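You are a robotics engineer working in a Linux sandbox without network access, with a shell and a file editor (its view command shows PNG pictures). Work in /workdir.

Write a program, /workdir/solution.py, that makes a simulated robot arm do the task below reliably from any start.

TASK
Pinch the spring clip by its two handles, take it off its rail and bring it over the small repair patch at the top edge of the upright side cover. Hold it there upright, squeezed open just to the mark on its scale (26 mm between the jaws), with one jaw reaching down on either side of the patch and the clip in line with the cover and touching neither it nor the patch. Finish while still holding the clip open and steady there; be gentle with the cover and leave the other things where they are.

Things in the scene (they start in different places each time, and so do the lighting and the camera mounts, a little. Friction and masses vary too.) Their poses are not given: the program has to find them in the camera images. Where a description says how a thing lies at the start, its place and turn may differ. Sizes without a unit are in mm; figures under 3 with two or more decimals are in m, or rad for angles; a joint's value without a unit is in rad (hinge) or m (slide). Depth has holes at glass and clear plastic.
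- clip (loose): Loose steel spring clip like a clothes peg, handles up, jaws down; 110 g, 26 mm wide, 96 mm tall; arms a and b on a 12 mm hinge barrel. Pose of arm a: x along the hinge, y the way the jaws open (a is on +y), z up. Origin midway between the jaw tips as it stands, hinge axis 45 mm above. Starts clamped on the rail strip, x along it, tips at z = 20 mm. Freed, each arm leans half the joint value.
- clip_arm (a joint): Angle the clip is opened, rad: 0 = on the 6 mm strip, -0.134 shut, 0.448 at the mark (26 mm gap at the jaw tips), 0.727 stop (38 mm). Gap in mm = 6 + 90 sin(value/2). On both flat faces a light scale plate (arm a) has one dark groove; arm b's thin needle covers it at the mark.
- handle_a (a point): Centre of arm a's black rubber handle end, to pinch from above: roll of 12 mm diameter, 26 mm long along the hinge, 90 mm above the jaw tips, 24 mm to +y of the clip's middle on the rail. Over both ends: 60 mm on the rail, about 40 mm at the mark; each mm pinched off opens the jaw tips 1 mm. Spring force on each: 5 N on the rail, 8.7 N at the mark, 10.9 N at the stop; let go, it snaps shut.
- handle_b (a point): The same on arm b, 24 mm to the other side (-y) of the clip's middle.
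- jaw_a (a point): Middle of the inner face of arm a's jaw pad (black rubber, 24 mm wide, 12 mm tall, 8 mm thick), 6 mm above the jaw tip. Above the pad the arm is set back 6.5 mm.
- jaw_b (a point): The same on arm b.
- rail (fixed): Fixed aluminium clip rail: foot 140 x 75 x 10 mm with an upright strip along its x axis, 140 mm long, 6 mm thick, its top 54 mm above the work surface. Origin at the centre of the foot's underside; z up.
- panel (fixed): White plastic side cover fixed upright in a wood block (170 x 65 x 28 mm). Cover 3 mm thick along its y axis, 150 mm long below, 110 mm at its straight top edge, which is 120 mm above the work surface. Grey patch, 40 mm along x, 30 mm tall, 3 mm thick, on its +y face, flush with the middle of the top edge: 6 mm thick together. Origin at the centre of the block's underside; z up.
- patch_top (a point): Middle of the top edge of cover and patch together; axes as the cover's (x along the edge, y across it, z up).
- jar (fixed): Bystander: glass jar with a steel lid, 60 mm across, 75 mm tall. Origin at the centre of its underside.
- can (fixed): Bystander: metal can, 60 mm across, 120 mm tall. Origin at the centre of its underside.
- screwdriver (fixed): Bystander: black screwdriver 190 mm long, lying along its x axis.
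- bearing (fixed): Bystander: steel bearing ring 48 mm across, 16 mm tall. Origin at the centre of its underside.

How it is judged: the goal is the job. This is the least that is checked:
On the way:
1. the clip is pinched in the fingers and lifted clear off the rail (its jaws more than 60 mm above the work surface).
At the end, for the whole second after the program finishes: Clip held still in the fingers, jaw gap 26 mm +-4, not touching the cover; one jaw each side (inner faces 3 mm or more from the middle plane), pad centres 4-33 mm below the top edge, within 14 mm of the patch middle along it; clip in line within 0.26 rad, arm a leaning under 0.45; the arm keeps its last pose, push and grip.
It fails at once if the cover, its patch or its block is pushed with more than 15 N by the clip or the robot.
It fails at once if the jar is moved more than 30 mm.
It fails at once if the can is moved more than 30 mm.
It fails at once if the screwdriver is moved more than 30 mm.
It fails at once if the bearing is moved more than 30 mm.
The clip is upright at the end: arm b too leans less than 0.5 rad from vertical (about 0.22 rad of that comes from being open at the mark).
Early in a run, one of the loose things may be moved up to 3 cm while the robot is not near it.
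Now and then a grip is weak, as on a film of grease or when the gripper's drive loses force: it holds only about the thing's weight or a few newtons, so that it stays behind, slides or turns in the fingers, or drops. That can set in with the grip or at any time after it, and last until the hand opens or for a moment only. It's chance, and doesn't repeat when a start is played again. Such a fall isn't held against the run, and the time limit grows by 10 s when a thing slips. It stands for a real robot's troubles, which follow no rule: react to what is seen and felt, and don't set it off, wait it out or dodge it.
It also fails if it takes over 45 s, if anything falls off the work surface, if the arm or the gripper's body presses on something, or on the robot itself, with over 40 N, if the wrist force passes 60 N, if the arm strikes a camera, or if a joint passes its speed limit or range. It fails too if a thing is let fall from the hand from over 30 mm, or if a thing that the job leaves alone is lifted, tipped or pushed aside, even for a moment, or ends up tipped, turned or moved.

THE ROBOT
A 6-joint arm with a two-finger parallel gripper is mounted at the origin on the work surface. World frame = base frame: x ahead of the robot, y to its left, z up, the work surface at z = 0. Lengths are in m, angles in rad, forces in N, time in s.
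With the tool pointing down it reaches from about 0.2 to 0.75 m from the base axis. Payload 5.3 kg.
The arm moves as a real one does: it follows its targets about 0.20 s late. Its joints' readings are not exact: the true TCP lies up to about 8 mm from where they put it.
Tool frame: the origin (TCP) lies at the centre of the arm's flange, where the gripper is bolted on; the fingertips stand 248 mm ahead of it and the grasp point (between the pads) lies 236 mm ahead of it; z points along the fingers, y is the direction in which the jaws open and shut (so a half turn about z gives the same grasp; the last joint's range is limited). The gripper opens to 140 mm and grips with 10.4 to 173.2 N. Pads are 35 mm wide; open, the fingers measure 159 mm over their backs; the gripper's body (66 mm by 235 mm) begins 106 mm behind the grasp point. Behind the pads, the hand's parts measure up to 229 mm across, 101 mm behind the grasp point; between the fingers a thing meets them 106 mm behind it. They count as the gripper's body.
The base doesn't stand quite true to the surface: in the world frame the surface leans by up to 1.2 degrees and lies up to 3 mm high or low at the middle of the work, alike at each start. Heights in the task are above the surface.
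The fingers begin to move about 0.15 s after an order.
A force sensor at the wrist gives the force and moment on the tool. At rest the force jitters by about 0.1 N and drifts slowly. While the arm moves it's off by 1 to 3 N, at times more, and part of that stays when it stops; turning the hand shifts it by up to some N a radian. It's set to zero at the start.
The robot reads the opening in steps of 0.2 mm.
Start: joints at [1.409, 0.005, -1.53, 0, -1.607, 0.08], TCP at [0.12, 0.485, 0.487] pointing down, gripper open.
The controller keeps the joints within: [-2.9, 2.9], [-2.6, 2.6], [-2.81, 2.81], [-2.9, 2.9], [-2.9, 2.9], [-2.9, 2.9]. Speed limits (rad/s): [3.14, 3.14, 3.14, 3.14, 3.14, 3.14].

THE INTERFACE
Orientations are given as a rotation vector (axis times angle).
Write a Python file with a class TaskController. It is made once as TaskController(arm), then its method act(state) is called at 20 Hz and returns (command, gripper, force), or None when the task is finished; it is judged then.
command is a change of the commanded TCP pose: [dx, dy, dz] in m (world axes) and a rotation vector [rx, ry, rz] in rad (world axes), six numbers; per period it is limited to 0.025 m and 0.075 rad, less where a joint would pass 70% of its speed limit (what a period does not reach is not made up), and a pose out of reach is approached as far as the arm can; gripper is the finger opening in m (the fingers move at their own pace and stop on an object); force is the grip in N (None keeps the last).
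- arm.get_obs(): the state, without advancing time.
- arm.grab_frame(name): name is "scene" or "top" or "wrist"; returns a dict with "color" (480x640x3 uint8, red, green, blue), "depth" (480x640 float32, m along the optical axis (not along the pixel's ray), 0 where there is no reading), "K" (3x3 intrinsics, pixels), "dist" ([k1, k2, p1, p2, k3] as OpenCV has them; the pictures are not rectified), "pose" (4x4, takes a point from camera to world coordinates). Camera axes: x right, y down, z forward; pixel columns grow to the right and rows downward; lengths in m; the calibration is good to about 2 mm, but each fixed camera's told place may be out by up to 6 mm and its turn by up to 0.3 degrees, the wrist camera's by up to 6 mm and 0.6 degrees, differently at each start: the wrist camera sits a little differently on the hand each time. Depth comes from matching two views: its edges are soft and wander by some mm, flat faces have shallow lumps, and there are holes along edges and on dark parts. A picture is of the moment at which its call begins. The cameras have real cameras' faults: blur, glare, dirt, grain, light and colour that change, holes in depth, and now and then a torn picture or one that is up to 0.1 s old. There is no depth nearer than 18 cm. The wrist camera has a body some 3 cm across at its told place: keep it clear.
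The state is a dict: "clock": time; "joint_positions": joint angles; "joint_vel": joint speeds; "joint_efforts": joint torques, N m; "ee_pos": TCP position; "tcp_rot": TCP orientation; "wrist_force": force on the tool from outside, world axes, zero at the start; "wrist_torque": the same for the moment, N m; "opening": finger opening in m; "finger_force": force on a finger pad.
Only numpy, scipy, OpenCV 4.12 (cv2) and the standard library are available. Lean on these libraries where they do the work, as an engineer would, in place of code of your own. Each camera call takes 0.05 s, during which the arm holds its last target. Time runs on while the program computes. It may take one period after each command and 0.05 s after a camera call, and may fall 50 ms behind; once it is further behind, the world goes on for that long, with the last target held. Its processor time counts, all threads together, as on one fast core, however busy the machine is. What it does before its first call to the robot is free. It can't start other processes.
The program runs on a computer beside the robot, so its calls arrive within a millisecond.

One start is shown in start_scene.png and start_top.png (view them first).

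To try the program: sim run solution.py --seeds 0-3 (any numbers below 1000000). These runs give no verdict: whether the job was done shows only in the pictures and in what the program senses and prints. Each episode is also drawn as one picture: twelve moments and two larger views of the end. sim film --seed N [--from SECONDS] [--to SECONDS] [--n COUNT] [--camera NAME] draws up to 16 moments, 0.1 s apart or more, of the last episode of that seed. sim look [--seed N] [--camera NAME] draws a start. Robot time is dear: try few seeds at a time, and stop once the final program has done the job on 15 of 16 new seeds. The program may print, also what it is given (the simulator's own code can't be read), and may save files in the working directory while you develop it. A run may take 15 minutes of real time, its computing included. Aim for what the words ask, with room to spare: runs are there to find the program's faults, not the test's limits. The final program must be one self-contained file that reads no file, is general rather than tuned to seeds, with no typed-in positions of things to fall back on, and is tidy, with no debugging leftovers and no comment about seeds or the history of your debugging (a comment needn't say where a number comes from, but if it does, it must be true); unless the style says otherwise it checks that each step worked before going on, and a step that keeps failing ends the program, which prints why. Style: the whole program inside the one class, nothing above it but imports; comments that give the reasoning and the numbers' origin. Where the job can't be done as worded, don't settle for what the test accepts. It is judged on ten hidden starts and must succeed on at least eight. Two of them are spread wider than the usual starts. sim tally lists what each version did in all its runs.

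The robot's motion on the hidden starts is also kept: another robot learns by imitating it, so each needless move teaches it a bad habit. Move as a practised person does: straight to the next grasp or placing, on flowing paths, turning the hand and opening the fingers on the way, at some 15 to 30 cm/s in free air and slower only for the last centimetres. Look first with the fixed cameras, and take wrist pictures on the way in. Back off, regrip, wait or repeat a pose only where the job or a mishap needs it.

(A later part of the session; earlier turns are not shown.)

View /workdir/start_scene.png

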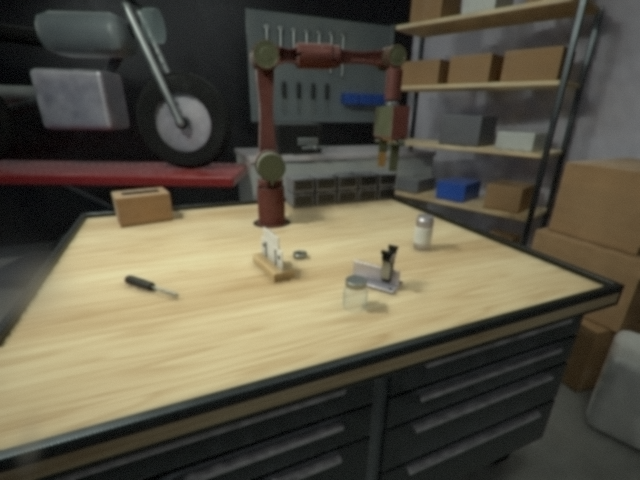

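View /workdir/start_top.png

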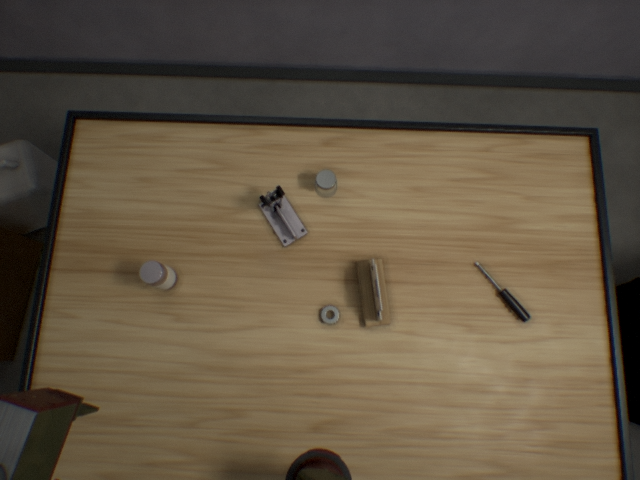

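```bash
cd /workdir; cat > e.py <<'E'
from an import *
rows=[]
for k in sys.argv[1:]:
    d=load(k); L={n:dec(f) for n,t,f in d['frames']}
    rows.append(np.hstack([bgr(L['wrist'])[:330],bgr(L['top'])[90:420],cv2.resize(bgr(L['scene'])[170:335,160:480],None,fx=2,fy=2)]))
cv2.imwrite('a.png',np.vstack(rows))
E
python3 e.py 3421 3420 3424 3422; python3 an.py 3421 t 7.9 8.8
```

View /workdir/a.png

```text
 7.91 [ 532.7 -177.6  255.5] [ 548.  -240.5  246.2] w 38.8 38.9 ff 8.5 [ 1.1 -0.2 -0.6] [-0.05  0.04 -0.01] 76ms
 8.01 [ 528.  -154.4  259.1] [ 543.5 -216.4  253.4] w 38.8 38.9 ff 8.5 [ 0.8  1.5 -0.7] [0.12 0.07 0.01] 0ms
 8.06 [ 525.6 -142.2  260.5] [ 541.5 -206.6  255.9] w 38.8 38.9 ff 8.5 [ 1.2 -0.7 -1.1] [-0.2   0.01 -0.01] 1ms
 8.11 [ 523.2 -130.   261.7] [ 539.4 -195.6  258. ] w 38.8 38.9 ff 8.5 [ 1.  -0.5 -1. ] [-0.29 -0.01 -0.  ] 0ms
 8.16 [ 520.7 -117.8  262.8] [ 536.9 -182.6  260.3] w 38.8 38.9 ff 8.5 [ 0.9  1.5 -1.3] [-0.1   0.03  0.  ] 1ms
 8.21 [ 518.3 -105.5  263.6] [ 534.4 -169.3  262.5] w 38.8 45.5 ff 5.9 [-0.1  1.  -0.6] [-0.04  0.03 -0.01] 78ms
 8.31 [513.6 -82.  265. ] [ 529.6 -144.5  266.1] w 38.8 70.8 ff 0.0 [0.6 2.  1.6] [0.09 0.07 0.01] 0ms
 8.36 [511.2 -69.8 265.4] [ 527.6 -134.6  267.4] w 38.8 76.7 ff 0.0 [0.5 2.3 0.8] [0.08 0.04 0.01] 0ms
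 8.41 [508.7 -57.5 265.8] [ 525.8 -125.9  268.3] w 38.8 78.8 ff 0.0 [0.  2.7 1. ] [0.14 0.06 0.02] 0ms
 8.46 [506.3 -45.3 266.1] [ 524.2 -119.4  268.5] w 38.8 79.5 ff 0.0 [0.9 2.3 0.3] [0.13 0.07 0.01] 1ms
 8.51 [503.8 -33.  266.3] [ 522.8 -114.7  268. ] w 38.8 79.8 ff 0.0 [1.2 1.5 0. ] [0.09 0.06 0.01] 93ms
 8.61 [500.   -9.8 271.3] [ 520.8 -109.4  266.6] w 38.8 80.0 ff 0.0 [0.5 1.3 0.6] [0.   0.05 0.01] 1ms
 8.66 [498.    2.4 272.5] [ 520.1 -108.1  265.8] w 38.8 80.0 ff 0.0 [0.7 1.  0.3] [-0.03  0.03  0.01] 1ms
 8.71 [496.   14.7 273.3] [ 519.7 -107.2  265.3] w 38.8 80.0 ff 0.0 [ 0.8  1.1 -0.2] [-0.03  0.01  0.01] 0ms
 8.76 [494.   26.6 273.8] [ 519.3 -106.6  264.9] w 38.8 80.0 ff 0.0 [ 0.8  0.9 -0.3] [-0.05  0.01  0.01] 0ms
```

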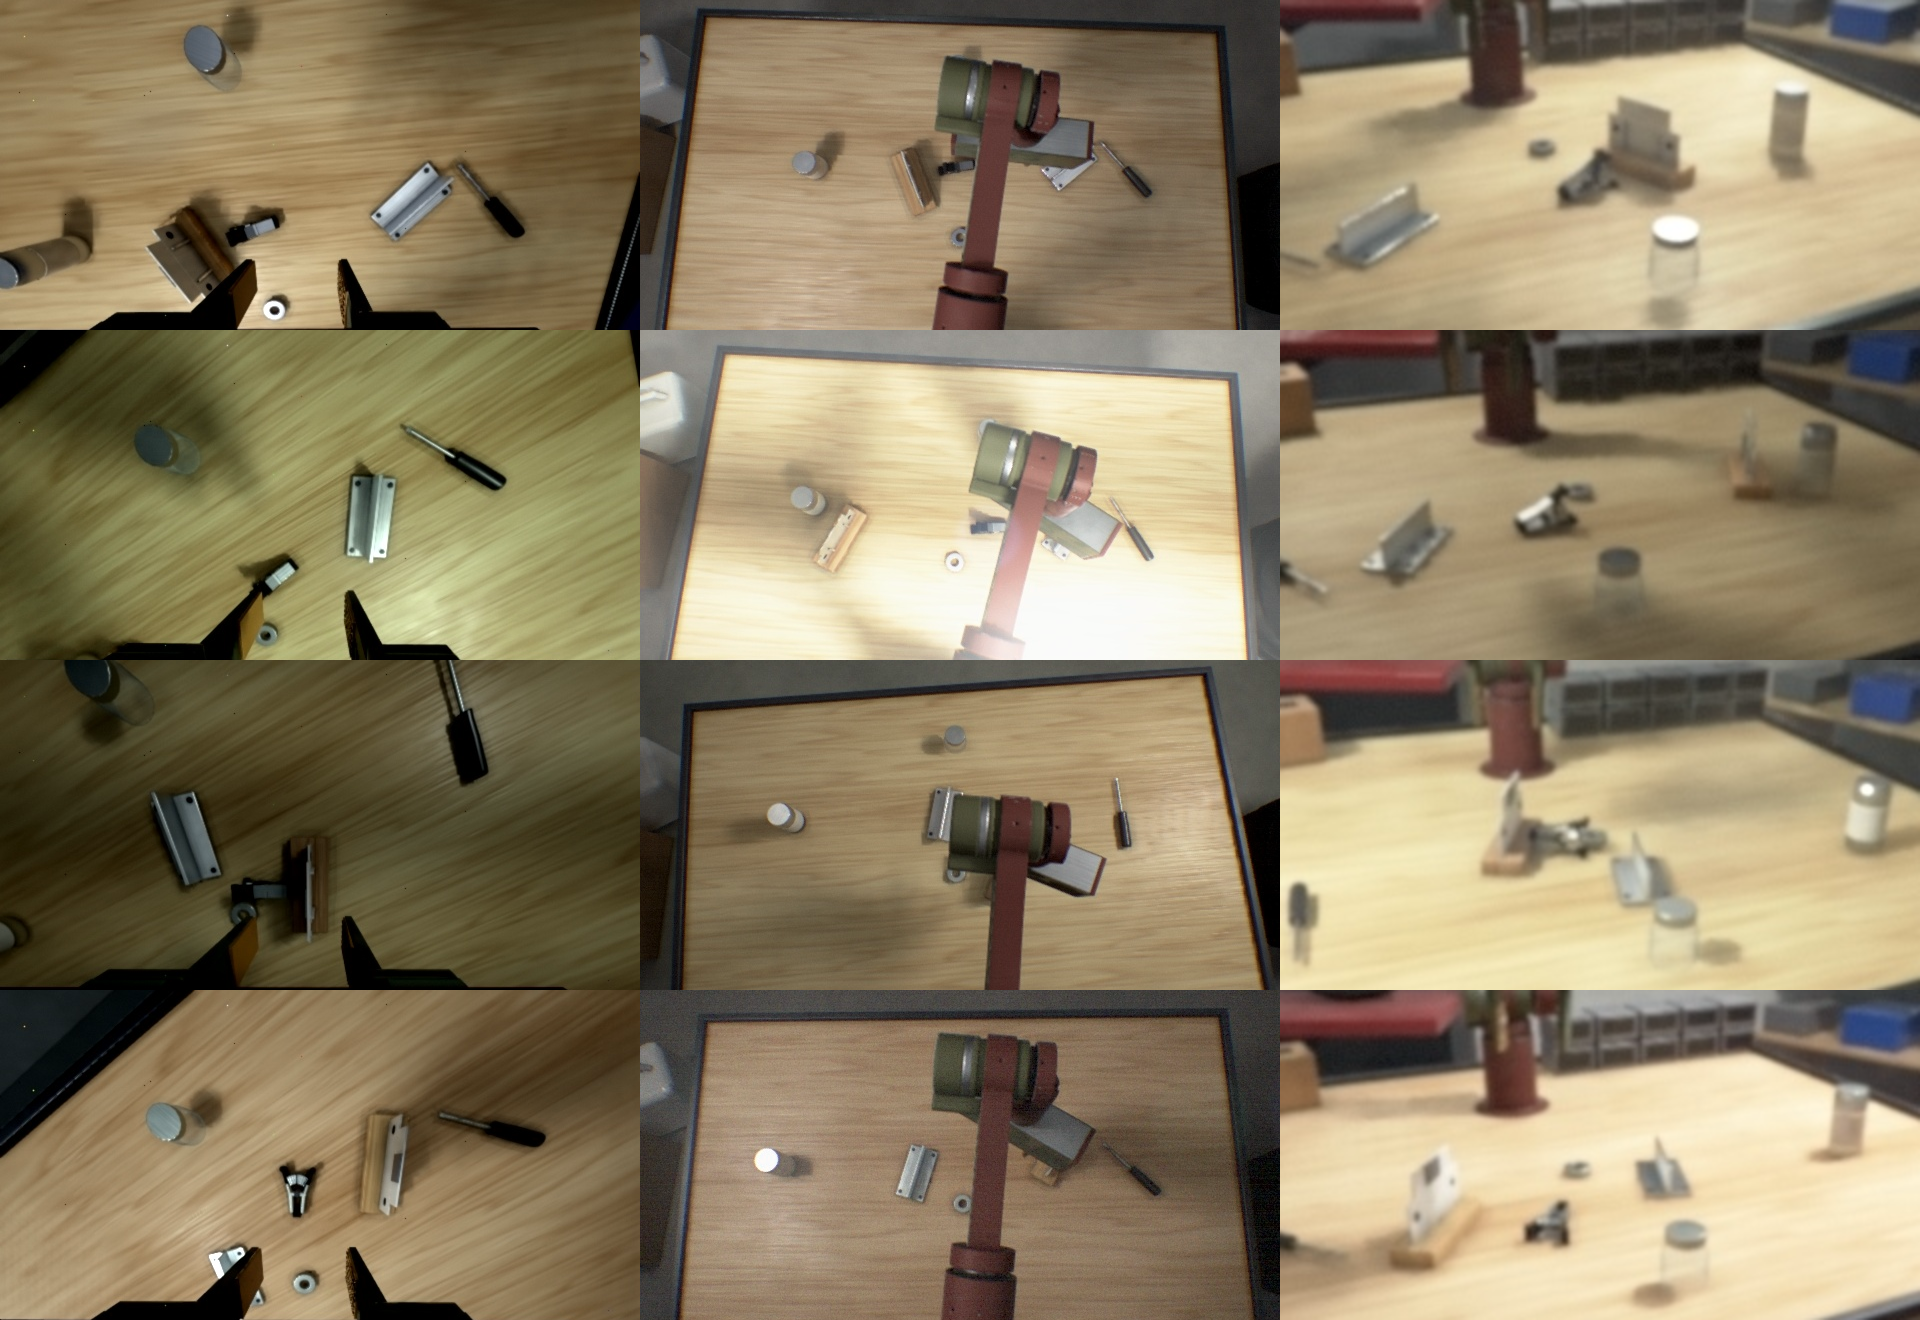

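```bash
cd /workdir; cp solution.py v1.py; cat > solution.py <<'E'
from types import SimpleNamespace

import cv2
import numpy as np
from scipy import ndimage
from scipy.optimize import least_squares
from scipy.spatial.transform import Rotation


class TaskController:
    """Takes the spring clip off its rail and holds it open astride the cover's patch.

    The top camera finds rail and cover to about a centimetre. On the way in, models of
    them and of the clip are fitted to the wrist camera's depth. That camera also sees
    a finger and the held clip, so the errors of its mount and of the joints drop out.

    Poses are 4x4 matrices in m; shapes are written in mm, as the task gives them.
    Hand frame: origin where the handles are to sit between the pads, z back up the
    fingers, x towards the wrist camera. Clip frame: origin midway between the handles,
    x along the hinge, z from jaws to handles. In a good grip the two coincide.
    Methods that move the arm are generators that yield one order per period.
    """

    PERIOD = 0.05
    SPEED = 0.25        # in free air; also the most that survives a picture (25 mm per 0.1 s)
    TIP = 0.015         # fingertips below the handles: room to slide, yet clear of the scale plate
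    MARK = 0.448        # the clip's angle at the mark
    SHUT = -0.134       # and with nothing between its jaws
    FORCE = 30.0        # far above the spring's 8.7 N, so the opening alone sets the jaw gap
    WIDE = 0.092        # 16 mm of room outside each handle
    DEPTH = 0.016       # jaw pads below a top edge: mid patch, with the hinge 15 mm clear of it
    SAFE = 0.165        # whatever travels stays 45 mm above the tallest things (cover, can)
    CELL = 0.005        # of the height maps, which span the arm's reach from CORNER on
    CORNER = np.array([-0.1, -0.9])
    UP = np.array([0.0, 0.0, 1.0])

    def __init__(self, arm):
        cv2.setNumThreads(1)
        self.arm = arm
        self.flange_to_hand = self._pose([0, 0, 0.248 - self.TIP], [np.pi, 0, 0])
        self.shut_model, self.clamped_model, self.open_model = map(self._clip_model, (self.SHUT, 0, self.MARK))
        handle = self._arm_point(24, 90, self.MARK)
        self.handle_span = 2 * handle[1] / 1000     # between the centres of the 12 mm rolls
        self.jaws = self.UP * (self._arm_point(3, 6, self.MARK) - handle) / 1000

        # "solids" are the half sizes of boxes about the origin that hold the thing with some margin.
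        self.rail = self._thing(top=0.054, offset=0.0, model=self._rail_model(),
                                solids=[(0.074, 0.042, 0.014), (0.074, 0.007, 0.058)])
        self.cover = self._thing(top=0.120, offset=0.0015, model=self._cover_model(1),
                                 solids=[(0.089, 0.037, 0.032), (0.079, 0.008, 0.124)])
        self.clip = self._thing()       # in the world, while it isn't held
        self.held = self._thing()       # the clip in the hand frame
        self.patch_votes = 0
        self.mount_errors = []

        self.velocity, self.spin = np.zeros(3), np.zeros(3)
        self.width = 0.14
        self.last_look = self.last_order = 0.0
        self.trouble = None
        self.steps = self._job()

    def act(self, state):
        self.state = state
        return next(self.steps, None)

    # ------------------------------------------------------------------ the job

    def _job(self):
        self.command = self._hand()
        if not any(self._survey() for _ in range(3)):
            print("Stopped: the top camera doesn't show the cover and the rail with the clip.")
            return
        # A fallen clip can take four rounds: moved into the open, laid flat, put on the rail, gripped anew.
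        for attempt in range(8):
            if attempt and not (yield from self._search()):
                break
            grip = self._choose_grip(self.clip.pose)
            if grip is None:
                yield from self._rearrange()
            elif (yield from self._pick(grip)):
                if self._firm() and (yield from self._carry(self.cover)):
                    print("Done: the clip is held open at its mark, astride the patch.")
                    return
                yield from self._put_away()
            yield from self._let_go()
        print(f"Stopped: {self.trouble}.")

    def _fail(self, why):
        self.trouble = why
        print(f"{self.state['clock']:.1f} s: {why}")
        return False

    def _pick(self, grip):
        """Pinches the clip to its mark, with the hand at `grip` in the clip's frame, and lifts it."""
        standing = self.clip.pose[2, 2] > 0.7
        self.width = self.WIDE

        def watch(left):
            if self._picture_due(left):
                self._look_at_clip(self._wrist_view())
            if left < 0.03:
                self.width = 0.076      # in line by now, so the fingers close in on the way
            return True

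        if not (yield from self._go(lambda: self._level(self.clip.pose @ grip), watch, [self.clip], settle=False)):
            return False
        # Squeeze at 60 mm/s. As the clip opens, its hinge sinks about 5 mm below where it was and
        # would press on the rail strip, so the hand rises by as much.
        pinch = self.handle_span + 0.012
        deadline = self.state["clock"] + 1.5
        while self.state["opening"] > pinch + 0.006:
            if self.state["clock"] > deadline:
                return self._fail("the fingers can't squeeze the clip open")
            self.width = max(pinch, self.width - 0.003)
            yield self._steer(0.018 * (self.width < 0.064) * self.UP)
        if not self._gripping():
            return self._fail("the fingers missed the handles")
        self.held = self._thing(pose=self._face_hand(np.linalg.inv(grip)))
        # The jaws overlap the strip by 34 mm; a clip off the bench has to clear its neighbours too.
        rise = 0.045 if standing else self.SAFE + 0.03
        return (yield from self._rise(self._height(self.command[:3, 3]) + rise, self._watch_grip))

    def _carry(self, fixture):
        """Brings the open jaws astride the top edge of the cover or the rail."""
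        def goal(turn):
            held = self.held.pose
            # The hand tilts to stand the clip upright; on the rail by 0.45 rad at most, which
            # keeps within the arm's reach. The clip clamps the strip at a slant just as well.
            pitch = np.arctan2(held[0, 2], held[0, 0])
            slant = pitch - np.clip(pitch, -0.45, 0.45)
            pose = self._pose(turn=[0, 0, self._heading(fixture.pose) + turn]) @ self._pose(turn=[0, slant, 0])
            pose = self._level(pose @ np.linalg.inv(held))
            target = self._apply(fixture.pose, np.array([0, fixture.offset, fixture.top - self.DEPTH]))
            pose[:3, 3] = target - pose[:3, :3] @ self._apply(held, self.jaws)
            return pose

        def watch(left):
            if not self._watch_grip(left, fixture):
                return False
            return fixture is self.rail or self._firm() or self._fail("the clip has slipped in the fingers")

        turn = min((0, np.pi), key=lambda turn: self._effort(goal(turn)))
        if not (yield from self._go(lambda: goal(turn), watch, [fixture, self.held], hanging=0.095)):
            return False
        deadline = self.state["clock"] + 1.0
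        while fixture is self.cover and not self._steady():
            if not watch(0.0):
                return False
            if self.state["clock"] > deadline:
                return self._fail("the clip doesn't keep still in the fingers")
            yield self._steer(self._limit(4 * (goal(turn) - self.command)[:3, 3], 0.03))
        return True

    def _watch_grip(self, left, fixture=None):
        if self._picture_due(left):
            view = self._wrist_view()
            self._look_at_held(view)
            if fixture is not None:
                self._look_at_fixture(fixture, view, view.hand @ self.held.pose, self.open_model)
            # A clip that is askew between the pads spans less across them at the same jaw gap.
            self.width = self.handle_span * self.held.pose[1, 1] + 0.012
        if not self._gripping():
            return self._fail("the clip has left the fingers")
        return self._pinched() or self._fail("the spring has pushed the fingers apart")

    def _gripping(self):
        return self.state["finger_force"] > 1.0

    def _pinched(self):
        return self._gripping() and self.state["opening"] < self.width + 0.007

    def _firm(self):
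        """The handles are well on the pads (35 mm wide) and the clip hangs nearly straight."""
        x, _, z = self.held.pose[:3, 3]
        lower_handle = z - abs(self.held.pose[2, 1]) * self.handle_span / 2
        return abs(x) < 0.012 and lower_handle > 0.005 - self.TIP and self.held.pose[2, 2] > np.cos(0.35)

    def _steady(self):
        """The fingers are at the mark's opening and the clip hasn't crept in the last second."""
        poses = self._recent(self.held, 1.0)
        if len(poses) < 4 or abs(self.state["opening"] - self.width) > 0.001:
            return False
        change = np.linalg.inv(self._median(poses[:3])) @ self._median(poses[-3:])
        return np.linalg.norm(change[:3, 3]) < 0.001 and self._angle(change) < 0.04

    # ----------------------------------------------------------- after a mishap

    def _put_away(self):
        """Gets a badly held clip out of the hand without letting it fall."""
        jaws = self._apply(self._hand() @ self.held.pose, self.jaws)
        if any(self._inside(jaws, thing.pose, (0.06, 0.006, thing.top - 0.006)) for thing in (self.rail, self.cover)):
            return      # already astride an edge, which it clamps when released
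        if self._pinched():
            if (yield from self._rise(self.cover.top + 0.11, self._watch_grip)) and (yield from self._carry(self.rail)):
                return
        if self._gripping():
            yield from self._set_down()

    def _let_go(self):
        """Opens gently, so that the spring doesn't snap, and lifts the fingers clear."""
        self.width = max(self.width, self.state["opening"])
        while self.state["opening"] < 0.072:
            self.width = min(self.WIDE, self.width + (0.004 if self._gripping() else 0.02))
            yield self._steer()
        yield from self._rise(self.SAFE + self.TIP)
        self.width = self.WIDE
        for _ in range(8):
            yield self._steer()

    def _search(self):
        """Finds the clip, however it lies, as whatever stands where the survey saw nothing."""
        for attempt in range(4):
            self.command = self._hand()
            view = self._wrist_view(whole=True)
            points = self._apply(view.hand, view.points)
            if attempt or not self._locate_clip(view, self._novelty(points)):
                spot = self._novelty(np.vstack([points, self._overview()]))
                if attempt and self._locate_clip(view, spot):
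                    return True
                # Look down on the spot; with none in sight, swing aside to clear the top camera's view.
                pose = self._pose(turn=[0, 0, self._azimuth(self.command if spot is None else self._pose(spot))])
                if spot is None:
                    pose = self._pose(turn=[0, 0, -np.copysign(0.6, self._azimuth(self.command))]) @ pose
                    pose[:3, 3] = 0.4 * pose[:3, 0] + 0.25 * self.UP
                else:
                    pose[:3, 3] = spot - 0.05 * pose[:3, 0]
                    pose[2, 3] = max(spot[2] + 0.1, 0.2)
                yield from self._go(lambda: pose)
            else:
                return True
        return self._fail("the clip can't be found")

    def _choose_grip(self, clip):
        """The best hand pose in the clip's frame for pinching the handles, or None."""
        if clip[2, 2] > 0.7:
            # Standing: straight along the clip, or nearer to the vertical if that is out of reach.
            grips = [(self._pose(turn=[0, pitch, 0]) @ self._pose(turn=[0, 0, turn]), 5 * abs(pitch))
                     for pitch in (0, 0.3, -0.3) for turn in (0, np.pi)]
        elif abs(clip[2, 0]) > 0.85:
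            # Lying flat: the hand leans towards the handles, so that leaning it the other way nearly
            # stands the clip up. The pads' lowest corner stays 3 mm above the clip's underside.
            grips = []
            for pitch in (0.9, 1.05, 1.2):
                corner = self.TIP * np.sin(pitch) + 0.0175 * np.cos(pitch)
                grip = self._pose([corner - 0.010, 0, 0.002], [0, pitch, 0])
                grips.append((self._pose(turn=[0, 0, np.pi * (clip[2, 0] < 0)]) @ grip, pitch))
            grips = [(grip, cost) for grip, cost in grips if not self._collisions(clip @ grip, self.WIDE)]
        else:
            return None
        grips = [(grip, cost + self._effort(clip @ grip)) for grip, cost in grips if self._reachable(clip @ grip)]
        return min(grips, key=lambda option: option[1])[0] if grips else None

    def _rearrange(self):
        """Makes a fallen clip fit to pinch: tips it onto a flat face, or else moves it into the open."""
        clip = self.clip.pose
        if abs(clip[2, 0]) < 0.5 and (yield from self._tip_over()):
            return
        # Grip it from above about the hinge (its centre of mass), across whichever way is more level.
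        across = clip[:3, int(abs(clip[2, 0]) > abs(clip[2, 1]))]
        options = []
        for shift in (0.0, 0.012, -0.012):
            point = self._apply(clip, np.array([0, 0, shift - 0.048]))
            point[2] += max(0, self.floor + self.TIP + 0.005 - self._height(point))
            for turn in (-np.pi / 2, np.pi / 2):
                pose = self._pose(point, [0, 0, np.arctan2(across[1], across[0]) + turn])
                options.append((self._collisions(pose, 0.056) * 10 + 200 * abs(shift) + self._effort(pose), pose))
        pose = min(options, key=lambda option: option[0])[1]
        if self._collisions(pose, 0.045) or not self._reachable(pose):
            return self._fail("the fallen clip lies where the fingers can't get at it")
        self.width = 0.056
        if not (yield from self._go(lambda: pose)):
            return
        for _ in range(16):
            self.width = max(0.015, self.width - 0.004)
            yield self._steer()
        if not self._gripping():
            return self._fail("the fingers missed the fallen clip")
        self.held = self._thing(pose=np.linalg.inv(pose) @ clip)
        yield from self._set_down()

    def _tip_over(self):
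        """Pushes the clip's highest end along the hinge until it falls flat; False if there's no room."""
        clip = self.clip.pose
        ends = self._apply(clip, np.array([[0, 0.027, 0], [0, -0.027, 0], [0, 0, -0.08]]))
        high = ends[ends[:, 2].argmax()]
        body = self._apply(clip, self.shut_model[:, 3])
        options = []
        for sign in (1, -1):
            push = sign * np.r_[clip[:2, 0], 0] / np.linalg.norm(clip[:2, 0])
            edge = high + 0.013 * push
            edge[2] = body[:, 2].min()
            fall = self._pose(edge, np.cross(self.UP, push) * np.pi / 2) @ self._pose(-edge)
            landing = np.vstack([self._apply(fall, body) + slide * push for slide in (0, 0.015)])
            for turn in (-np.pi / 2, np.pi / 2):
                # The finger's back starts 10 mm off the clip and ends well past its balance.
                start = self._pose(high - 0.035 * push + 0.005 * self.UP, [0, 0, np.arctan2(push[1], push[0]) + turn])
                end = self._pose(0.05 * push) @ start
                if self._reachable(start) and not (self._collisions(start, 0) or self._collisions(end, 0)
                                                   or self._occupied(landing).any()):
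                    options.append((self._effort(start) + 5 * (self._choose_grip(fall @ clip) is None), start, end))
        if not options:
            return False
        _, start, end = min(options, key=lambda option: option[0])
        self.width = 0.003
        if (yield from self._go(lambda: start)):
            while np.linalg.norm((end - self.command)[:3, 3]) > 0.003:
                yield self._steer(self._limit(6 * (end - self.command)[:3, 3], 0.07))
            yield from self._rise(self.SAFE)
        return True

    def _set_down(self):
        """Puts the held clip down on a free part of the bench, its jaws not towards the robot's base."""
        cells = np.indices(self.others.shape).reshape(2, -1).T
        spots = np.c_[cells * self.CELL + self.CORNER, np.zeros(len(cells))]
        spots[:, 2] = 0.008 - self._height(spots)
        room = ndimage.distance_transform_edt(~self._occupied(spots).reshape(self.others.shape)).ravel() * self.CELL
        cost = np.linalg.norm(spots[:, :2] - self.command[:2, 3], axis=1) - 5 * np.minimum(room, 0.16)
        cost[(abs(np.hypot(spots[:, 0], spots[:, 1]) - 0.48) > 0.12) | (spots[:, 0] < 0.25)] = np.inf
        spot = spots[cost.argmin()]

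        clip = self._apply(self.command @ self.held.pose, self.shut_model[:, 3])
        hanging = max(self.command[2, 3] - clip[:, 2].min(), self.TIP + 0.005)
        poses = [self._pose(turn=[0, 0, turn]) @ self.command for turn in np.arange(12) * np.pi / 6]
        for pose in poses:
            pose[:3, 3] = spot + (self.floor + hanging - 0.006) * self.UP
        pose = min(poses, key=lambda pose: self._effort(pose) + 20 * max(0, (pose @ self.held.pose)[:2, 2] @ spot[:2]))

        def watch(left):
            return self._gripping() or self._fail("the clip has left the fingers")

        if (yield from self._rise(self.SAFE + hanging - 0.03, watch)):
            yield from self._go(lambda: pose, watch, hanging=hanging)

    def _collisions(self, pose, width):
        """How many points on the outline of fingers, body and camera would lie inside something."""
        fingers = np.mgrid[-0.02:0.021:0.01, 0:0.013:0.006, -self.TIP:0.1:0.015].reshape(3, -1).T + [0, width / 2, 0]
        body = np.mgrid[-0.04:0.041:0.01, 0:0.126:0.0125, 0.095:0.25:0.025].reshape(3, -1).T
        camera = np.mgrid[0.07:0.12:0.01, 0:0.041:0.01, 0.17:0.22:0.02].reshape(3, -1).T
        half = np.vstack([fingers, body, camera])
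        return self._occupied(self._apply(pose, np.vstack([half, half * [1, -1, 1]]))).sum()

    # ------------------------------------------------------------------- motion

    def _go(self, goal, watch=lambda left: True, needs=(), hanging=TIP, settle=True):
        """Flows to the pose goal(), which may change on the way, coming down on it from above.

        The hand aims at a point over the goal that sinks as it comes into line, but only while
        the things it `needs` are in sight. `hanging` is how far the hand's load reaches down.
        watch(distance left) is called each period and may call the move off.
        """
        deadline = self.state["clock"] + 9.0
        unloaded = self.state["wrist_force"]
        while self.state["clock"] < deadline:
            pose = goal()
            error = (pose - self.command)[:3, 3]
            aside = np.linalg.norm(error[:2])
            # Turn the way that keeps the last joint in its range, even if that is the long way round.
            swing = self._azimuth(pose) - self._twist(pose) - self._azimuth(self.command) + self._twist(self.command)
            turn = self._turn(self.command, self._pose(turn=[0, 0, np.clip(swing, -2, 2) - swing]) @ pose)
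            angle = np.linalg.norm(turn)
            clearance = max(0.0, self.SAFE + hanging - self._height(pose[:3, 3]))
            hover = clearance * np.clip((aside + 0.04 * angle - 0.001) / 0.025, 0, 1)
            if not all(self._recent(thing, 0.7) for thing in needs):
                hover = max(hover, min(clearance, -error[2]))
            way = error + hover * self.UP
            left = np.linalg.norm(way) + hover
            way[2] += 5 * max(way[2], 0)    # climb early
            speed = min(self.SPEED, 0.03 + 1.6 * left)
            rate = min(5.0, 1.2 * self.SPEED / max(aside - 0.03, 0.01))     # turning ends before the descent

            if not watch(left):
                return False
            # The force reading wanders by up to 3 N in motion; much more near the goal is a touch.
            if left > 0.05:
                unloaded = self.state["wrist_force"]
            elif np.linalg.norm(self.state["wrist_force"] - unloaded) > 8.0:
                self.velocity = 0.05 * self.UP
                return self._fail("the hand has touched something")
            lagging = np.linalg.norm((self._hand() - pose)[:3, 3])
            if left < 0.0012 and angle < 0.02 and lagging < (0.003 if settle else 0.012):
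                return True
            yield self._steer(self._limit(7 * way, speed), self._limit(rate * turn, 1.3))
        return self._fail("the hand doesn't get to its goal")

    def _rise(self, height, watch=lambda left: True):
        """Goes straight up and hands over to the next move without stopping."""
        while self._height(self.command[:3, 3]) < height:
            if not watch(0.15):
                return False
            yield self._steer(0.16 * self.UP)
        return True

    def _steer(self, velocity=np.zeros(3), spin=np.zeros(3)):
        """One order that eases the hand towards this velocity and spin."""
        # A picture takes a period of its own, which the next order makes up for.
        step = np.clip(self.state["clock"] - self.last_order, self.PERIOD, 2 * self.PERIOD)
        self.last_order = self.state["clock"]
        self.velocity = self.velocity + self._limit(velocity - self.velocity, 0.8 * step)
        self.spin = self.spin + self._limit(spin - self.spin, 3.0 * step)
        flange = np.linalg.inv(self.flange_to_hand)[:3, 3]
        lever = self.command[:3, :3] @ flange
        turn = self._limit(self.spin * step, 0.07)
        turned = self._pose(turn=turn)
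        shift = self._limit(self.velocity * step + self._apply(turned, lever) - lever, 0.025)
        self.command = self._pose(self.command[:3, 3] + lever + shift) @ turned \
            @ self._pose(-self.command[:3, 3] - lever) @ self.command
        return np.r_[shift, turn], self.width, self.FORCE

    def _hand(self):
        return self._pose(self.state["ee_pos"], self.state["tcp_rot"]) @ self.flange_to_hand

    def _twist(self, pose):
        """Roughly the last joint's angle: zero with the wrist camera facing away from the base."""
        return (self._azimuth(pose) - self._heading(pose) + np.pi) % (2 * np.pi) - np.pi

    def _reachable(self, pose):
        # Fitted to the joint readings: the wrist lies 0.18 m behind the flange, the shoulder
        # 0.25 m above the base, and the two links between them add up to 0.89 m.
        wrist = self._apply(pose, (0.248 - self.TIP + 0.18) * self.UP) + 0.06 * self.UP
        return np.linalg.norm(wrist - 0.25 * self.UP) < 0.88 and abs(self._twist(pose)) < 2.3

    def _effort(self, pose):
        return abs(self._twist(pose) - self._twist(self.command)) + 100 * (not self._reachable(pose))

    def _level(self, pose):
        """Takes 0.03 rad off a pose's tilt, so that the hand doesn't follow the noise of the fits."""
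        tilt = np.cross(pose[:3, 2], self.UP)
        level = self._pose(turn=self._limit(tilt, 0.03)) @ pose
        level[:3, 3] = pose[:3, 3]
        return level

    # ------------------------------------------------------------- top camera

    def _survey(self):
        """Finds the bench's plane, the cover, the rail and the clip, and maps everything else."""
        frame = self.arm.grab_frame("wrist")
        self.mount = np.linalg.inv(self._hand()) @ frame["pose"]
        self._calibrate(self._apply(self.mount, self._unproject(frame)))

        points = self._overview()
        sample = points[::20]
        self.bench = least_squares(lambda c: sample[:, :2] @ c[:2] + c[2] - sample[:, 2], np.zeros(3),
                                   loss="soft_l1", f_scale=0.002).x
        self.floor = 0.0    # how far above that plane the wrist camera sees the bench
        # Block, sheet, bare bench around. Seen from this far, thin upright parts blur and look lower.
        self.cover.pose = self._match(points, [((170, 65), (0, 0), 20, 160), ((120, 10), (0, 0), 40, 160),
                                               ((200, 95), (180, 75), 0, 15)])
        if self.cover.pose is None:
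            return False
        points = points[~self._inside(points, self.cover.pose, (0.1, 0.048, 0.2))]
        # Whole footprint, strip, foot beside the strip, bare bench around.
        self.rail.pose = self._match(points, [((140, 75), (0, 0), 6, 160), ((140, 10), (0, 0), 20, 160),
                                              ((140, 75), (140, 20), 5, 25), ((170, 105), (150, 85), 0, 7)])
        if self.rail.pose is None:
            return False
        on_rail = self._inside(points, self.rail.pose, (0.092, 0.053, 0.2))
        clip = points[on_rail & (self._height(points) > 0.07)]
        if len(clip) < 10:
            return False
        along = np.median(self._apply(np.linalg.inv(self.rail.pose), clip)[:, 0])
        self.clip.pose = self.rail.pose @ self._pose([along, 0, 0.110])
        # The bystanders, widened by the camera's error; lumps in the bare bench reach about 10 mm.
        others = cv2.medianBlur(self._height_map(points[~on_rail]), 3)
        self.others = cv2.dilate(others * (others > 0.012), np.ones((5, 5)))
        return True

    def _overview(self):
        """The top camera's points within reach, without the robot and the smeared depth around it."""
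        frame = self.arm.grab_frame("top")
        points = self._apply(frame["pose"], self._unproject(frame))
        valid = frame["depth"] > 0
        robot = np.zeros(valid.shape, np.uint8)
        robot[valid] = points[:, 2] > 0.16
        clear = cv2.dilate(robot, np.ones((11, 11)))[valid] == 0
        reach = np.hypot(points[:, 0], points[:, 1])
        return points[clear & (reach > 0.17) & (reach < 0.9) & (points[:, 2] > -0.03)]

    def _match(self, points, bands):
        """The place and heading at which the height map best fits all bands, or None.

        A band is (outer size, inner size, lowest, highest): a rectangular area with the range
        of heights expected in it. The score is the product of the shares that are in range.
        """
        heights = self._height_map(points)
        cells = np.argwhere(heights > 0.028)
        if not len(cells):
            return None
        windows = np.lib.stride_tricks.sliding_window_view(np.pad(heights * 1000, 22), (45, 45))
        windows = windows[tuple(cells.T)].reshape(len(cells), -1)
        u, v = np.mgrid[-22:23, -22:23].reshape(2, -1, 1) * self.CELL * 1000
        yaws = np.radians(np.arange(-90, 90, 3))
        x, y = abs(u * np.cos(yaws) + v * np.sin(yaws)), abs(v * np.cos(yaws) - u * np.sin(yaws))
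        score = 1.0
        for outer, inner, low, high in bands:
            area = (x < outer[0] / 2) & (y < outer[1] / 2) & ~((x < inner[0] / 2) & (y < inner[1] / 2))
            score = score * (np.float32((windows >= low) & (windows < high)) @ np.float32(area / area.sum(0)))
        if score.max() < 0.2:       # the rail scores about 0.55, a bystander under 0.15
            return None
        cell, yaw = np.unravel_index(score.argmax(), score.shape)
        place = np.r_[cells[cell] * self.CELL + self.CORNER, 0]
        return self._pose(place - self._height(place) * self.UP, yaws[yaw] * self.UP)

    def _height(self, points):
        return points[..., 2] - points[..., :2] @ self.bench[:2] - self.bench[2]

    def _cells(self, points):
        return tuple(np.clip(np.round((points[:, :2] - self.CORNER) / self.CELL), 0, [200, 360]).astype(int).T)

    def _height_map(self, points):
        heights = np.full((201, 361), -1, np.float32)
        np.maximum.at(heights, self._cells(points), np.float32(self._height(points)))
        return np.maximum(np.where(heights < -0.5, cv2.dilate(heights, np.ones((3, 3))), heights), 0)

    def _occupied(self, points):
        """Which points lie in the rail, the cover or a bystander."""
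        top = self.others[self._cells(points)]
        inside = (top > 0) & (self._height(points) < top + self.floor + 0.005)
        for fixture in (self.rail, self.cover):
            for half in fixture.solids:
                inside |= self._inside(points, fixture.pose, half)
        return inside

    def _novelty(self, points):
        """The middle of the largest patch of things that weren't there at the survey, or None."""
        height = self._height(points) - self.floor
        reach = np.hypot(points[:, 0], points[:, 1])
        points = points[(height > 0.016) & (height < 0.21) & (reach > 0.2) & (reach < 0.78) & (points[:, 0] > 0.1)]
        # Rail and cover may be known only from the top camera yet, so give them its error's room.
        for shift in np.array([[0, 0, 0], [1, 0, 0], [-1, 0, 0], [0, 1, 0], [0, -1, 0], [0, 0, -1]]) * 0.008:
            points = points[~self._occupied(points + shift)]
        counts = np.zeros(self.others.shape, np.float32)
        np.add.at(counts, self._cells(points), 1)
        # Depth smeared off an edge is sparse, so only cells with a few points count.
        density = cv2.GaussianBlur(np.float32(counts >= 3), (0, 0), 3)
        if density.max() < 0.2:
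            return None
        spot = np.array(np.unravel_index(density.argmax(), density.shape)) * self.CELL + self.CORNER
        return np.median(points[np.linalg.norm(points[:, :2] - spot, axis=1) < 0.05], 0)

    # ------------------------------------------------------------- wrist camera

    def _picture_due(self, left):
        """Each picture holds the arm up for a period, so none are taken in mid travel."""
        return left < 0.22 and self.state["clock"] - self.last_look > (0.12 if left < 0.12 else 0.22)

    def _wrist_view(self, whole=False):
        """Points in the hand frame without the fingers, the camera's place there, the hand's pose."""
        self.last_look = self.state["clock"]
        frame = self.arm.grab_frame("wrist")
        # The part around the fingers is all that matters on the way in, and much quicker to work on.
        points = self._apply(self.mount, self._unproject(frame, np.s_[:, :] if whole else np.s_[80:320, 130:480]))
        hand = frame["pose"] @ np.linalg.inv(self.mount)
        half = self.state["opening"] / 2
        if abs(2 * half - self.WIDE) < 0.001 and self.width == self.WIDE and self._height(hand[:3, 3]) > 0.15:
            self._calibrate(points)
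        error = np.median(self.mount_errors, 0) if self.mount_errors else np.zeros(3)
        points -= error
        x, y, z = points.T
        fingers = (abs(x) < 0.035) & (abs(y) > half - 0.002) & (abs(y) < half + 0.04) & (z > -self.TIP - 0.007)
        return SimpleNamespace(points=points[~fingers], eye=self.mount[:3, 3] - error, hand=hand)

    def _calibrate(self, points):
        """Measures the error of the camera's mount from where it sees the pad that faces it."""
        half = self.state["opening"] / 2
        x, y, z = points[self._inside(points, self._pose([0, half, 0]), (0.03, 0.022, 0.028))].T
        face = (abs(x) < 0.008) & (z > 0.003)
        if face.sum() < 50:
            return
        side = np.median(y[face])
        edge = (abs(y - side - 0.006) < 0.003) & (z > 0) & (x > 0.005)
        pad = (abs(y - side) < 0.001) & (abs(x) < 0.013)
        if edge.sum() > 20 and pad.sum() > 100:
            # Depth rounds edges off. Measured: the finger's front shows at x = 16 mm, and the
            # pad's points end 6.5 mm above a surface that the fingertip touches.
            self.mount_errors.append([np.median(x[edge]) - 0.016, side - half,
                                      np.percentile(z[pad], 3) + self.TIP - 0.0065])

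    def _look_at_fixture(self, fixture, view, clip, clip_model):
        """Refits the rail or the cover, leaving out the points of the clip at the pose `clip`."""
        length, width, _ = fixture.solids[0]
        local = self._apply(np.linalg.inv(fixture.pose) @ view.hand, view.points)
        points = self._apply(fixture.pose, local[self._within(local, (length + 0.015, width + 0.015, fixture.top + 0.012))])
        # The thin upright part has few points but matters most, so it gets its own share.
        upper = self._height(points) > 0.6 * fixture.top
        points = np.vstack([self._thin(points[upper], 300), self._thin(points[~upper], 300)])
        gaps = self._gaps(self._apply(np.linalg.inv(clip), points), clip_model)
        points = points[np.linalg.norm(gaps, axis=1) > 0.004]
        pose, share = self._fit(points, self._apply(view.hand, view.eye), fixture.model, [fixture.pose])
        if share < 0.65 or (self._height(points) > 0.6 * fixture.top).sum() < 25:
            return
        self._update(fixture, pose)
        self.floor = self._height(fixture.pose[:3, 3])
        if fixture is self.cover:
            # The patch is on the side where points stand 2.5 to 6.5 mm proud of the sheet's middle.
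            x, y, z = self._apply(np.linalg.inv(pose), points).T
            self.patch_votes += np.sign(y[(abs(x) < 0.02) & (z > 0.1) & (abs(abs(y) - 0.0045) < 0.002)]).sum()
            if self.patch_votes * fixture.offset < 0:
                fixture.offset = -fixture.offset
                fixture.model = self._cover_model(np.sign(fixture.offset))

    def _loose_points(self, view, centre, half):
        """World points in a box about the pose `centre` that belong to nothing fixed."""
        points = self._apply(view.hand, view.points[self._inside(view.points, np.linalg.inv(view.hand) @ centre, half)])
        points = points[self._height(points) > self.floor + 0.007]
        return points[~self._occupied(points)]

    def _look_around(self, view, clip):
        for fixture in (self.rail, self.cover):
            if self._inside(clip[:3, 3], fixture.pose, (0.17, 0.13, 0.25)):
                self._look_at_fixture(fixture, view, clip, self.clamped_model)

    def _look_at_clip(self, view):
        clip = self.clip.pose
        self._look_around(view, clip)
        middle = clip @ self._pose([0, 0, -0.035])
        points = self._loose_points(view, middle, (0.06, 0.06, 0.065))
        if len(points) < 100:
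            return
        # The second start is for a clip that has been moved since it was last seen.
        moved = self._pose((np.median(points, 0) - middle[:3, 3]) * [1, 1, 0]) @ clip
        model = self.clamped_model if clip[2, 2] > 0.7 else self.shut_model
        pose, share = self._fit(points, self._apply(view.hand, view.eye), model, [clip, moved])
        if share > 0.65:
            self._update(self.clip, pose)

    def _locate_clip(self, view, spot):
        """Fits the clip at `spot` from every way it can come to rest; True if one of them fits."""
        if spot is None:
            return False
        self._look_around(view, self._pose(spot))
        around = self._apply(view.hand, view.points)
        around = around[np.linalg.norm(around[:, :2] - spot[:2], axis=1) < 0.12]
        if len(around) < 2000:
            return False
        height = self._height(around)
        self.floor = np.median(height[height < np.percentile(height, 10) + 0.005])
        points = self._loose_points(view, self._pose(spot), (0.075, 0.075, 0.075))
        if len(points) < 300:
            return False
        standing = self._height(spot) > 0.06
        if standing:
            fixture = min((self.rail, self.cover), key=lambda thing: np.linalg.norm(thing.pose[:2, 3] - spot[:2]))
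            turns = [self._pose(turn=self._heading(fixture.pose) * self.UP) @ self._pose(turn=[0, pitch, 0])
                     for pitch in (0, 0.5, -0.5)]
        else:
            turns = []
        # Flat, on its side, on its handles.
        turns += [self._pose(turn=yaw * self.UP) @ self._pose(turn=rest)
                  for rest in ([0, np.pi / 2, 0], [1.35, 0, 0], [np.pi, 0, 0]) for yaw in np.arange(10) * np.pi / 5]
        centre = np.median(points, 0) - 0.008 * self.UP
        starts = [self._pose(centre) @ turn @ self._pose([0, 0, 0.035]) for turn in turns]
        model = self.clamped_model if standing else self.shut_model
        pose, share = self._fit(self._thin(points, 200), self._apply(view.hand, view.eye), model, starts, enough=0.88)
        if share > 0.7:
            self.clip = self._thing()
            self._update(self.clip, pose)
        return share > 0.7

    def _look_at_held(self, view):
        held = self.held.pose
        points = self._loose_points(view, view.hand @ held @ self._pose([0, 0, -0.045]), (0.045, 0.045, 0.062))
        # The further starts are for a clip that has turned in the fingers.
        starts = [held @ self._pose(turn=turn) for turn in ([0, 0, 0], [0.3, 0, 0], [-0.3, 0, 0], [0, 0.4, 0], [0, -0.4, 0])]
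        pose, share = self._fit(self._apply(np.linalg.inv(view.hand), points), view.eye, self.open_model, starts, enough=0.6)
        if share > 0.6:
            self._update(self.held, pose)

    @staticmethod
    def _unproject(frame, window=np.s_[:, :]):
        """The pixels that have depth, as points in the camera's frame."""
        valid = np.zeros(frame["depth"].shape, bool)
        valid[window] = frame["depth"][window] > 0
        rows, columns = np.nonzero(valid)
        lens, distortion = frame["K"], np.array(frame["dist"], float)
        if distortion.any() and len(rows):
            x, y = cv2.undistortPoints(np.float32(np.c_[columns, rows])[:, None], lens, distortion)[:, 0].T
        else:
            x, y = (columns - lens[0, 2]) / lens[0, 0], (rows - lens[1, 2]) / lens[1, 1]
        z = frame["depth"][valid]
        return np.c_[x * z, y * z, z]

    # ------------------------------------------------------------------ fitting

    @staticmethod
    def _thing(pose=None, **shape):
        return SimpleNamespace(pose=pose, fits=[], **shape)

    def _update(self, thing, pose):
        """Takes the median of the last three fits, which outvotes a torn or stale picture."""
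        thing.fits.append((self.state["clock"], pose))
        thing.pose = self._median(self._recent(thing, 1.0)[-3:])

    def _recent(self, thing, age):
        return [pose for time, pose in thing.fits if self.state["clock"] - time < age]

    def _fit(self, points, eye, model, starts, enough=0.8):
        """The model's best pose and the share of the points that lie within 2 mm of it.

        Starts are tried in turn until the share is `enough`.
        """
        best = (starts[0], 0.0)
        if len(points) >= 60:
            for start in starts:
                to_model = np.linalg.inv(start)
                facing = ((self._apply(to_model, eye) - model[:, 3]) * model[:, 2]).sum(1) > -0.005
                change, share = self._align(self._apply(to_model, self._thin(points, 500)), model[facing])
                if share > best[1]:
                    best = (start @ change, share)
                if share > enough:
                    break
        return best

    def _align(self, points, model):
        """Robust least squares on the points' distances from the model: widely first, then tightly."""
        def measure(x, scale):
            moved = (points - x[:3]) @ cv2.Rodrigues(x[3:])[0]
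            gaps = self._gaps(moved, model)
            size = np.linalg.norm(gaps, axis=1) + 1e-9
            return moved, gaps, size, np.sqrt(np.log1p((size / scale) ** 2))   # root of the Cauchy loss

        def jacobian(x, scale):
            moved, gaps, size, residual = measure(x, scale)
            slope = gaps / (residual * (scale ** 2 + size ** 2))[:, None]
            return np.c_[-slope @ cv2.Rodrigues(x[3:])[0].T, np.cross(slope, moved)]

        x = np.zeros(6)
        for scale in (0.006, 0.0015):
            x = least_squares(lambda x, scale: measure(x, scale)[3], x, jacobian, args=(scale,),
                              x_scale=[0.01] * 3 + [0.2] * 3, ftol=1e-3, max_nfev=10).x
        return self._pose(x[:3], x[3:]), np.mean(measure(x, scale)[2] < 0.002)

    @staticmethod
    def _gaps(points, model):
        """For each point, the vector to it from the nearest of the model's rectangles."""
        axes = model[:, :3]
        local = points @ axes.reshape(-1, 3).T - np.einsum("fij,fj->fi", axes, model[:, 3]).ravel()
        half = model[:, 4].ravel()
        gaps = (local - np.clip(local, -half, half)).reshape(len(points), len(model), 3)
        nearest = np.einsum("nfi,nfi->nf", gaps, gaps).argmin(1)
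        return np.einsum("ni,nij->nj", gaps[np.arange(len(points)), nearest], axes[nearest])

    # ------------------------------------------------------------------- shapes
    # A model is an array of rectangles, each five rows: two axes, outward normal, centre, half sizes.
    # Sizes that the task doesn't give were read off the wrist camera's depth.

    @staticmethod
    def _box(size, centre, roll=0.0):
        """The faces +x, -x, +y, -y, +z, -z of a box rolled about x."""
        axes = Rotation.from_euler("x", roll).as_matrix().T
        faces = []
        for k in range(3):
            half = np.roll(size, -k - 1) / 2000
            for sign in (1, -1):
                turned = sign * np.roll(axes, -k - 1, 0)
                faces.append([*turned, np.divide(centre, 1000) + half[2] * turned[2], half * [1, 1, 0]])
        return np.array(faces)

    def _bench_around(self, length, width):
        """The bench up to a footprint's edges, which pins those edges from outside."""
        strips = (([40, width + 80, 0], [length / 2 + 20, 0, 0]), ([length, 40, 0], [0, width / 2 + 20, 0]))
        return np.array([self._box(size, np.multiply(centre, sign))[4] for size, centre in strips for sign in (1, -1)])

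    def _rail_model(self):
        return np.vstack([self._box([140, 75, 10], [0, 0, 5]), self._box([140, 6, 44], [0, 0, 32]),
                          self._bench_around(140, 75)])

    def _cover_model(self, patch_side):
        return np.vstack([self._box([170, 65, 28], [0, 0, 14]), self._box([150, 3, 57], [0, 0, 56.5]),
                          self._box([110, 3, 35], [0, 0, 102.5]), self._box([40, 3, 30], [0, 3 * patch_side, 105]),
                          self._bench_around(170, 65)])

    def _clip_model(self, angle):
        def roll(centre):
            facets = [self._box([26, 5, 12], centre, k * np.pi / 4)[4:] for k in range(4)]
            return np.vstack([*facets, self._box([26, 10, 10], centre)[:2]])

        hinge = -self._arm_point(24, 90, angle) * self.UP
        parts = [roll(hinge)]
        for sign in (1, -1):
            handle, pad, lower, upper, web = (hinge + self._arm_point(y, z, angle) * [1, sign, 1]
                                              for y, z in ((24, 90), (7, 6), (12, 24), (17, 66), (8, 45)))
            lean = sign * angle / 2
            parts += [roll(handle), self._box([24, 8, 12], pad, lean), self._box([22, 5, 45], lower, lean)[:4],
                      self._box([22, 5, 42], upper, lean - 0.2 * sign)[:4], self._box([22, 7, 6], web, lean),
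                      self._box([1, 36, 15], hinge + [13 * sign, 0, 26])[:2]]     # scale plate
        return np.vstack(parts)

    @staticmethod
    def _arm_point(y, z, angle):
        """Where the point of arm a that is at (y, z) on the rail lies from the hinge at this angle, in mm."""
        return Rotation.from_euler("x", angle / 2).apply([0, y, z - 45])

    # ----------------------------------------------------------------- geometry

    @staticmethod
    def _pose(position=(0, 0, 0), turn=(0, 0, 0)):
        pose = np.eye(4)
        pose[:3, :3] = cv2.Rodrigues(np.array(turn, float))[0]
        pose[:3, 3] = position
        return pose

    @staticmethod
    def _apply(pose, points):
        return points @ pose[:3, :3].T + pose[:3, 3]

    @staticmethod
    def _within(points, half):
        return (abs(points[..., 0]) < half[0]) & (abs(points[..., 1]) < half[1]) & (abs(points[..., 2]) < half[2])

    def _inside(self, points, pose, half):
        return self._within((points - pose[:3, 3]) @ pose[:3, :3], half)

    def _face_hand(self, held):
        """The clip looks the same after a half turn; this picks the pose whose y is the hand's."""
        return held if held[1, 1] > 0 else held @ self._pose(turn=np.pi * self.UP)

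    @staticmethod
    def _turn(start, end):
        return Rotation.from_matrix(end[:3, :3] @ start[:3, :3].T).as_rotvec()

    @staticmethod
    def _angle(pose):
        return Rotation.from_matrix(pose[:3, :3]).magnitude()

    @staticmethod
    def _heading(pose):
        """A pose's turn about the vertical, whichever way it is tilted."""
        return np.arctan2(pose[1, 0] - pose[0, 1], pose[0, 0] + pose[1, 1])

    @staticmethod
    def _azimuth(pose):
        return np.arctan2(pose[1, 3], pose[0, 3])

    @staticmethod
    def _limit(vector, size):
        return vector * min(1.0, size / (np.linalg.norm(vector) + 1e-12))

    @staticmethod
    def _thin(points, count):
        return points[np.linspace(0, len(points) - 1, min(count, len(points))).astype(int)]

    def _median(self, poses):
        pose = self._pose(turn=np.median([self._turn(poses[-1], other) for other in poses], 0)) @ poses[-1]
        pose[:3, 3] = np.median([other[:3, 3] for other in poses], 0)
        return pose
E
python3 - <<'E'
s=open('/workdir/devtail.py').read()
a=s.index("        t=time.process_time(); r=super()._fit");b=s.index("    def inject")
s=s[:a]+'''        t=time.process_time(); r=super()._fit(points,eye,model,start,*a,**k)
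        name='rail' if model is s.rail.model else 'held' if model is s.open_model else 'clip' if model is s.clamped_model else 'cover' if model is s.cover.model else 'loose'
        s.fits.append((s.state['clock'],name,len(points),r[0],r[1],time.process_time()-t)); return r
'''+s[b:]
s=s.replace("attr={k:v for k,v in vars(s).items() if isinstance(v,(np.ndarray,float,int))}","attr=dict({k:v for k,v in vars(s).items() if isinstance(v,(np.ndarray,float,int))},cover=s.cover.pose,rail=s.rail.pose)")
s+='''
def _trace(n):
    def f(s,*a,**k):
        if s.trouble or n in('_search','_put_away'): print('%.1f'%s.state['clock'],n, np.round(s.clip.pose[:3,2:].T,3).tolist() if n in('_pick','_rearrange') else '')
        return (yield from getattr(_Base,n)(s,*a,**k))
    setattr(TaskController,n,f)
for n in '_pick _carry _put_away _let_go _search _rearrange _tip_over _set_down'.split(): _trace(n)
'''
open('/workdir/devtail.py','w').write(s)
E
cat > t5.py <<'E'
from an import *
from solution import TaskController as C
import time
class A:
    def grab_frame(s,n): return s.f[n]
ims=[]
for k in sys.argv[1:]:
    d=load(k); a=A(); c=C(a); fr=d['frames']
    a.f={n:dec(f) for n,t,f in fr[:2]}; c.state=fr[0][1]; c._survey(); c.command=c._hand(); c.mount_errors=d['mount_errors']
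    c.rail.pose=d['attr']['rail']; c.floor=c._height(c.rail.pose[:3,3])
    a.f={n:dec(f) for n,t,f in fr[-3:]}; c.state=fr[-1][1]; c.command=c._hand()
    t=time.process_time(); v=c._wrist_view(True); P=c._apply(v.hand,v.points); s=c._novelty(P); s2=c._novelty(c._overview())
    f0=c._fit
    def f(*a,**k):
        r=f0(*a,**k); print('   fit',len(a[0]),r[1]); return r
    c._fit=f
    ok=c._locate_clip(v,s); print(k,s,s2,ok,time.process_time()-t,c.floor); print(c.clip.pose, c._choose_grip(c.clip.pose))
    fw=a.f['wrist']; im=cv2.resize(bgr(fw),None,fx=3,fy=3)
    Q=c._apply(np.linalg.inv(v.hand)@c.clip.pose,c.shut_model[:,3])+np.median(c.mount_errors,0); Q=c._apply(np.linalg.inv(c.mount),Q); uv=(Q/Q[:,2:])@fw['K'].T
    for u in uv: cv2.circle(im,(int(u[0]*3+1),int(u[1]*3+1)),2,(0,0,255),-1)
    u=uv.mean(0).astype(int)*3; ims.append(np.pad(im,((200,200),(200,200),(0,0)))[u[1]:u[1]+400,u[0]:u[0]+400])
cv2.imwrite('a.png',np.hstack(ims))
E
OMP_NUM_THREADS=1 python3 t5.py 3421 3420 3424 3422
```

View /workdir/a.png

```text
   fit 600 0.936
   fit 200 0.8
3421 [ 0.5231 -0.0012  0.0443] [0.5134 0.0249 0.0491] True 0.961549617 0.008270889279417023
[[-0.9731  0.0087 -0.2304  0.5109]
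 [-0.2242 -0.2694  0.9366  0.037 ]
 [-0.0539  0.963   0.2641  0.0408]
 [ 0.      0.      0.      1.    ]] None
   fit 200 0.835
3420 [ 0.4692 -0.0738  0.0414] [ 0.4556 -0.0378  0.0572] True 0.8406838239999996 0.0021068066408599217
[[-0.9954  0.0413 -0.0868  0.4625]
 [-0.0942 -0.2357  0.9672 -0.0303]
 [ 0.0195  0.9709  0.2385  0.0388]
 [ 0.      0.      0.      1.    ]] None
   fit 600 0.944
   fit 599 0.908
   fit 200 0.785
3424 [ 0.4568 -0.0365  0.0588] None True 0.8641293430000001 0.008344948249437585
[[-0.8865 -0.0154  0.4624  0.4704]
 [ 0.4623  0.0097  0.8867 -0.0063]
 [-0.0181  0.9998 -0.0015  0.0437]
 [ 0.      0.      0.      1.    ]] None
   fit 200 0.72
3422 [ 0.5974 -0.0963  0.0316] [0.1365 0.7392 0.028 ] True 0.9350461070000007 0.0004463134276424148
[[ 0.0207  0.553   0.8329  0.6212]
 [ 0.0092  0.833  -0.5532 -0.1155]
 [-0.9997  0.0191  0.0122  0.0214]
 [ 0.      0.      0.      1.    ]] None
```

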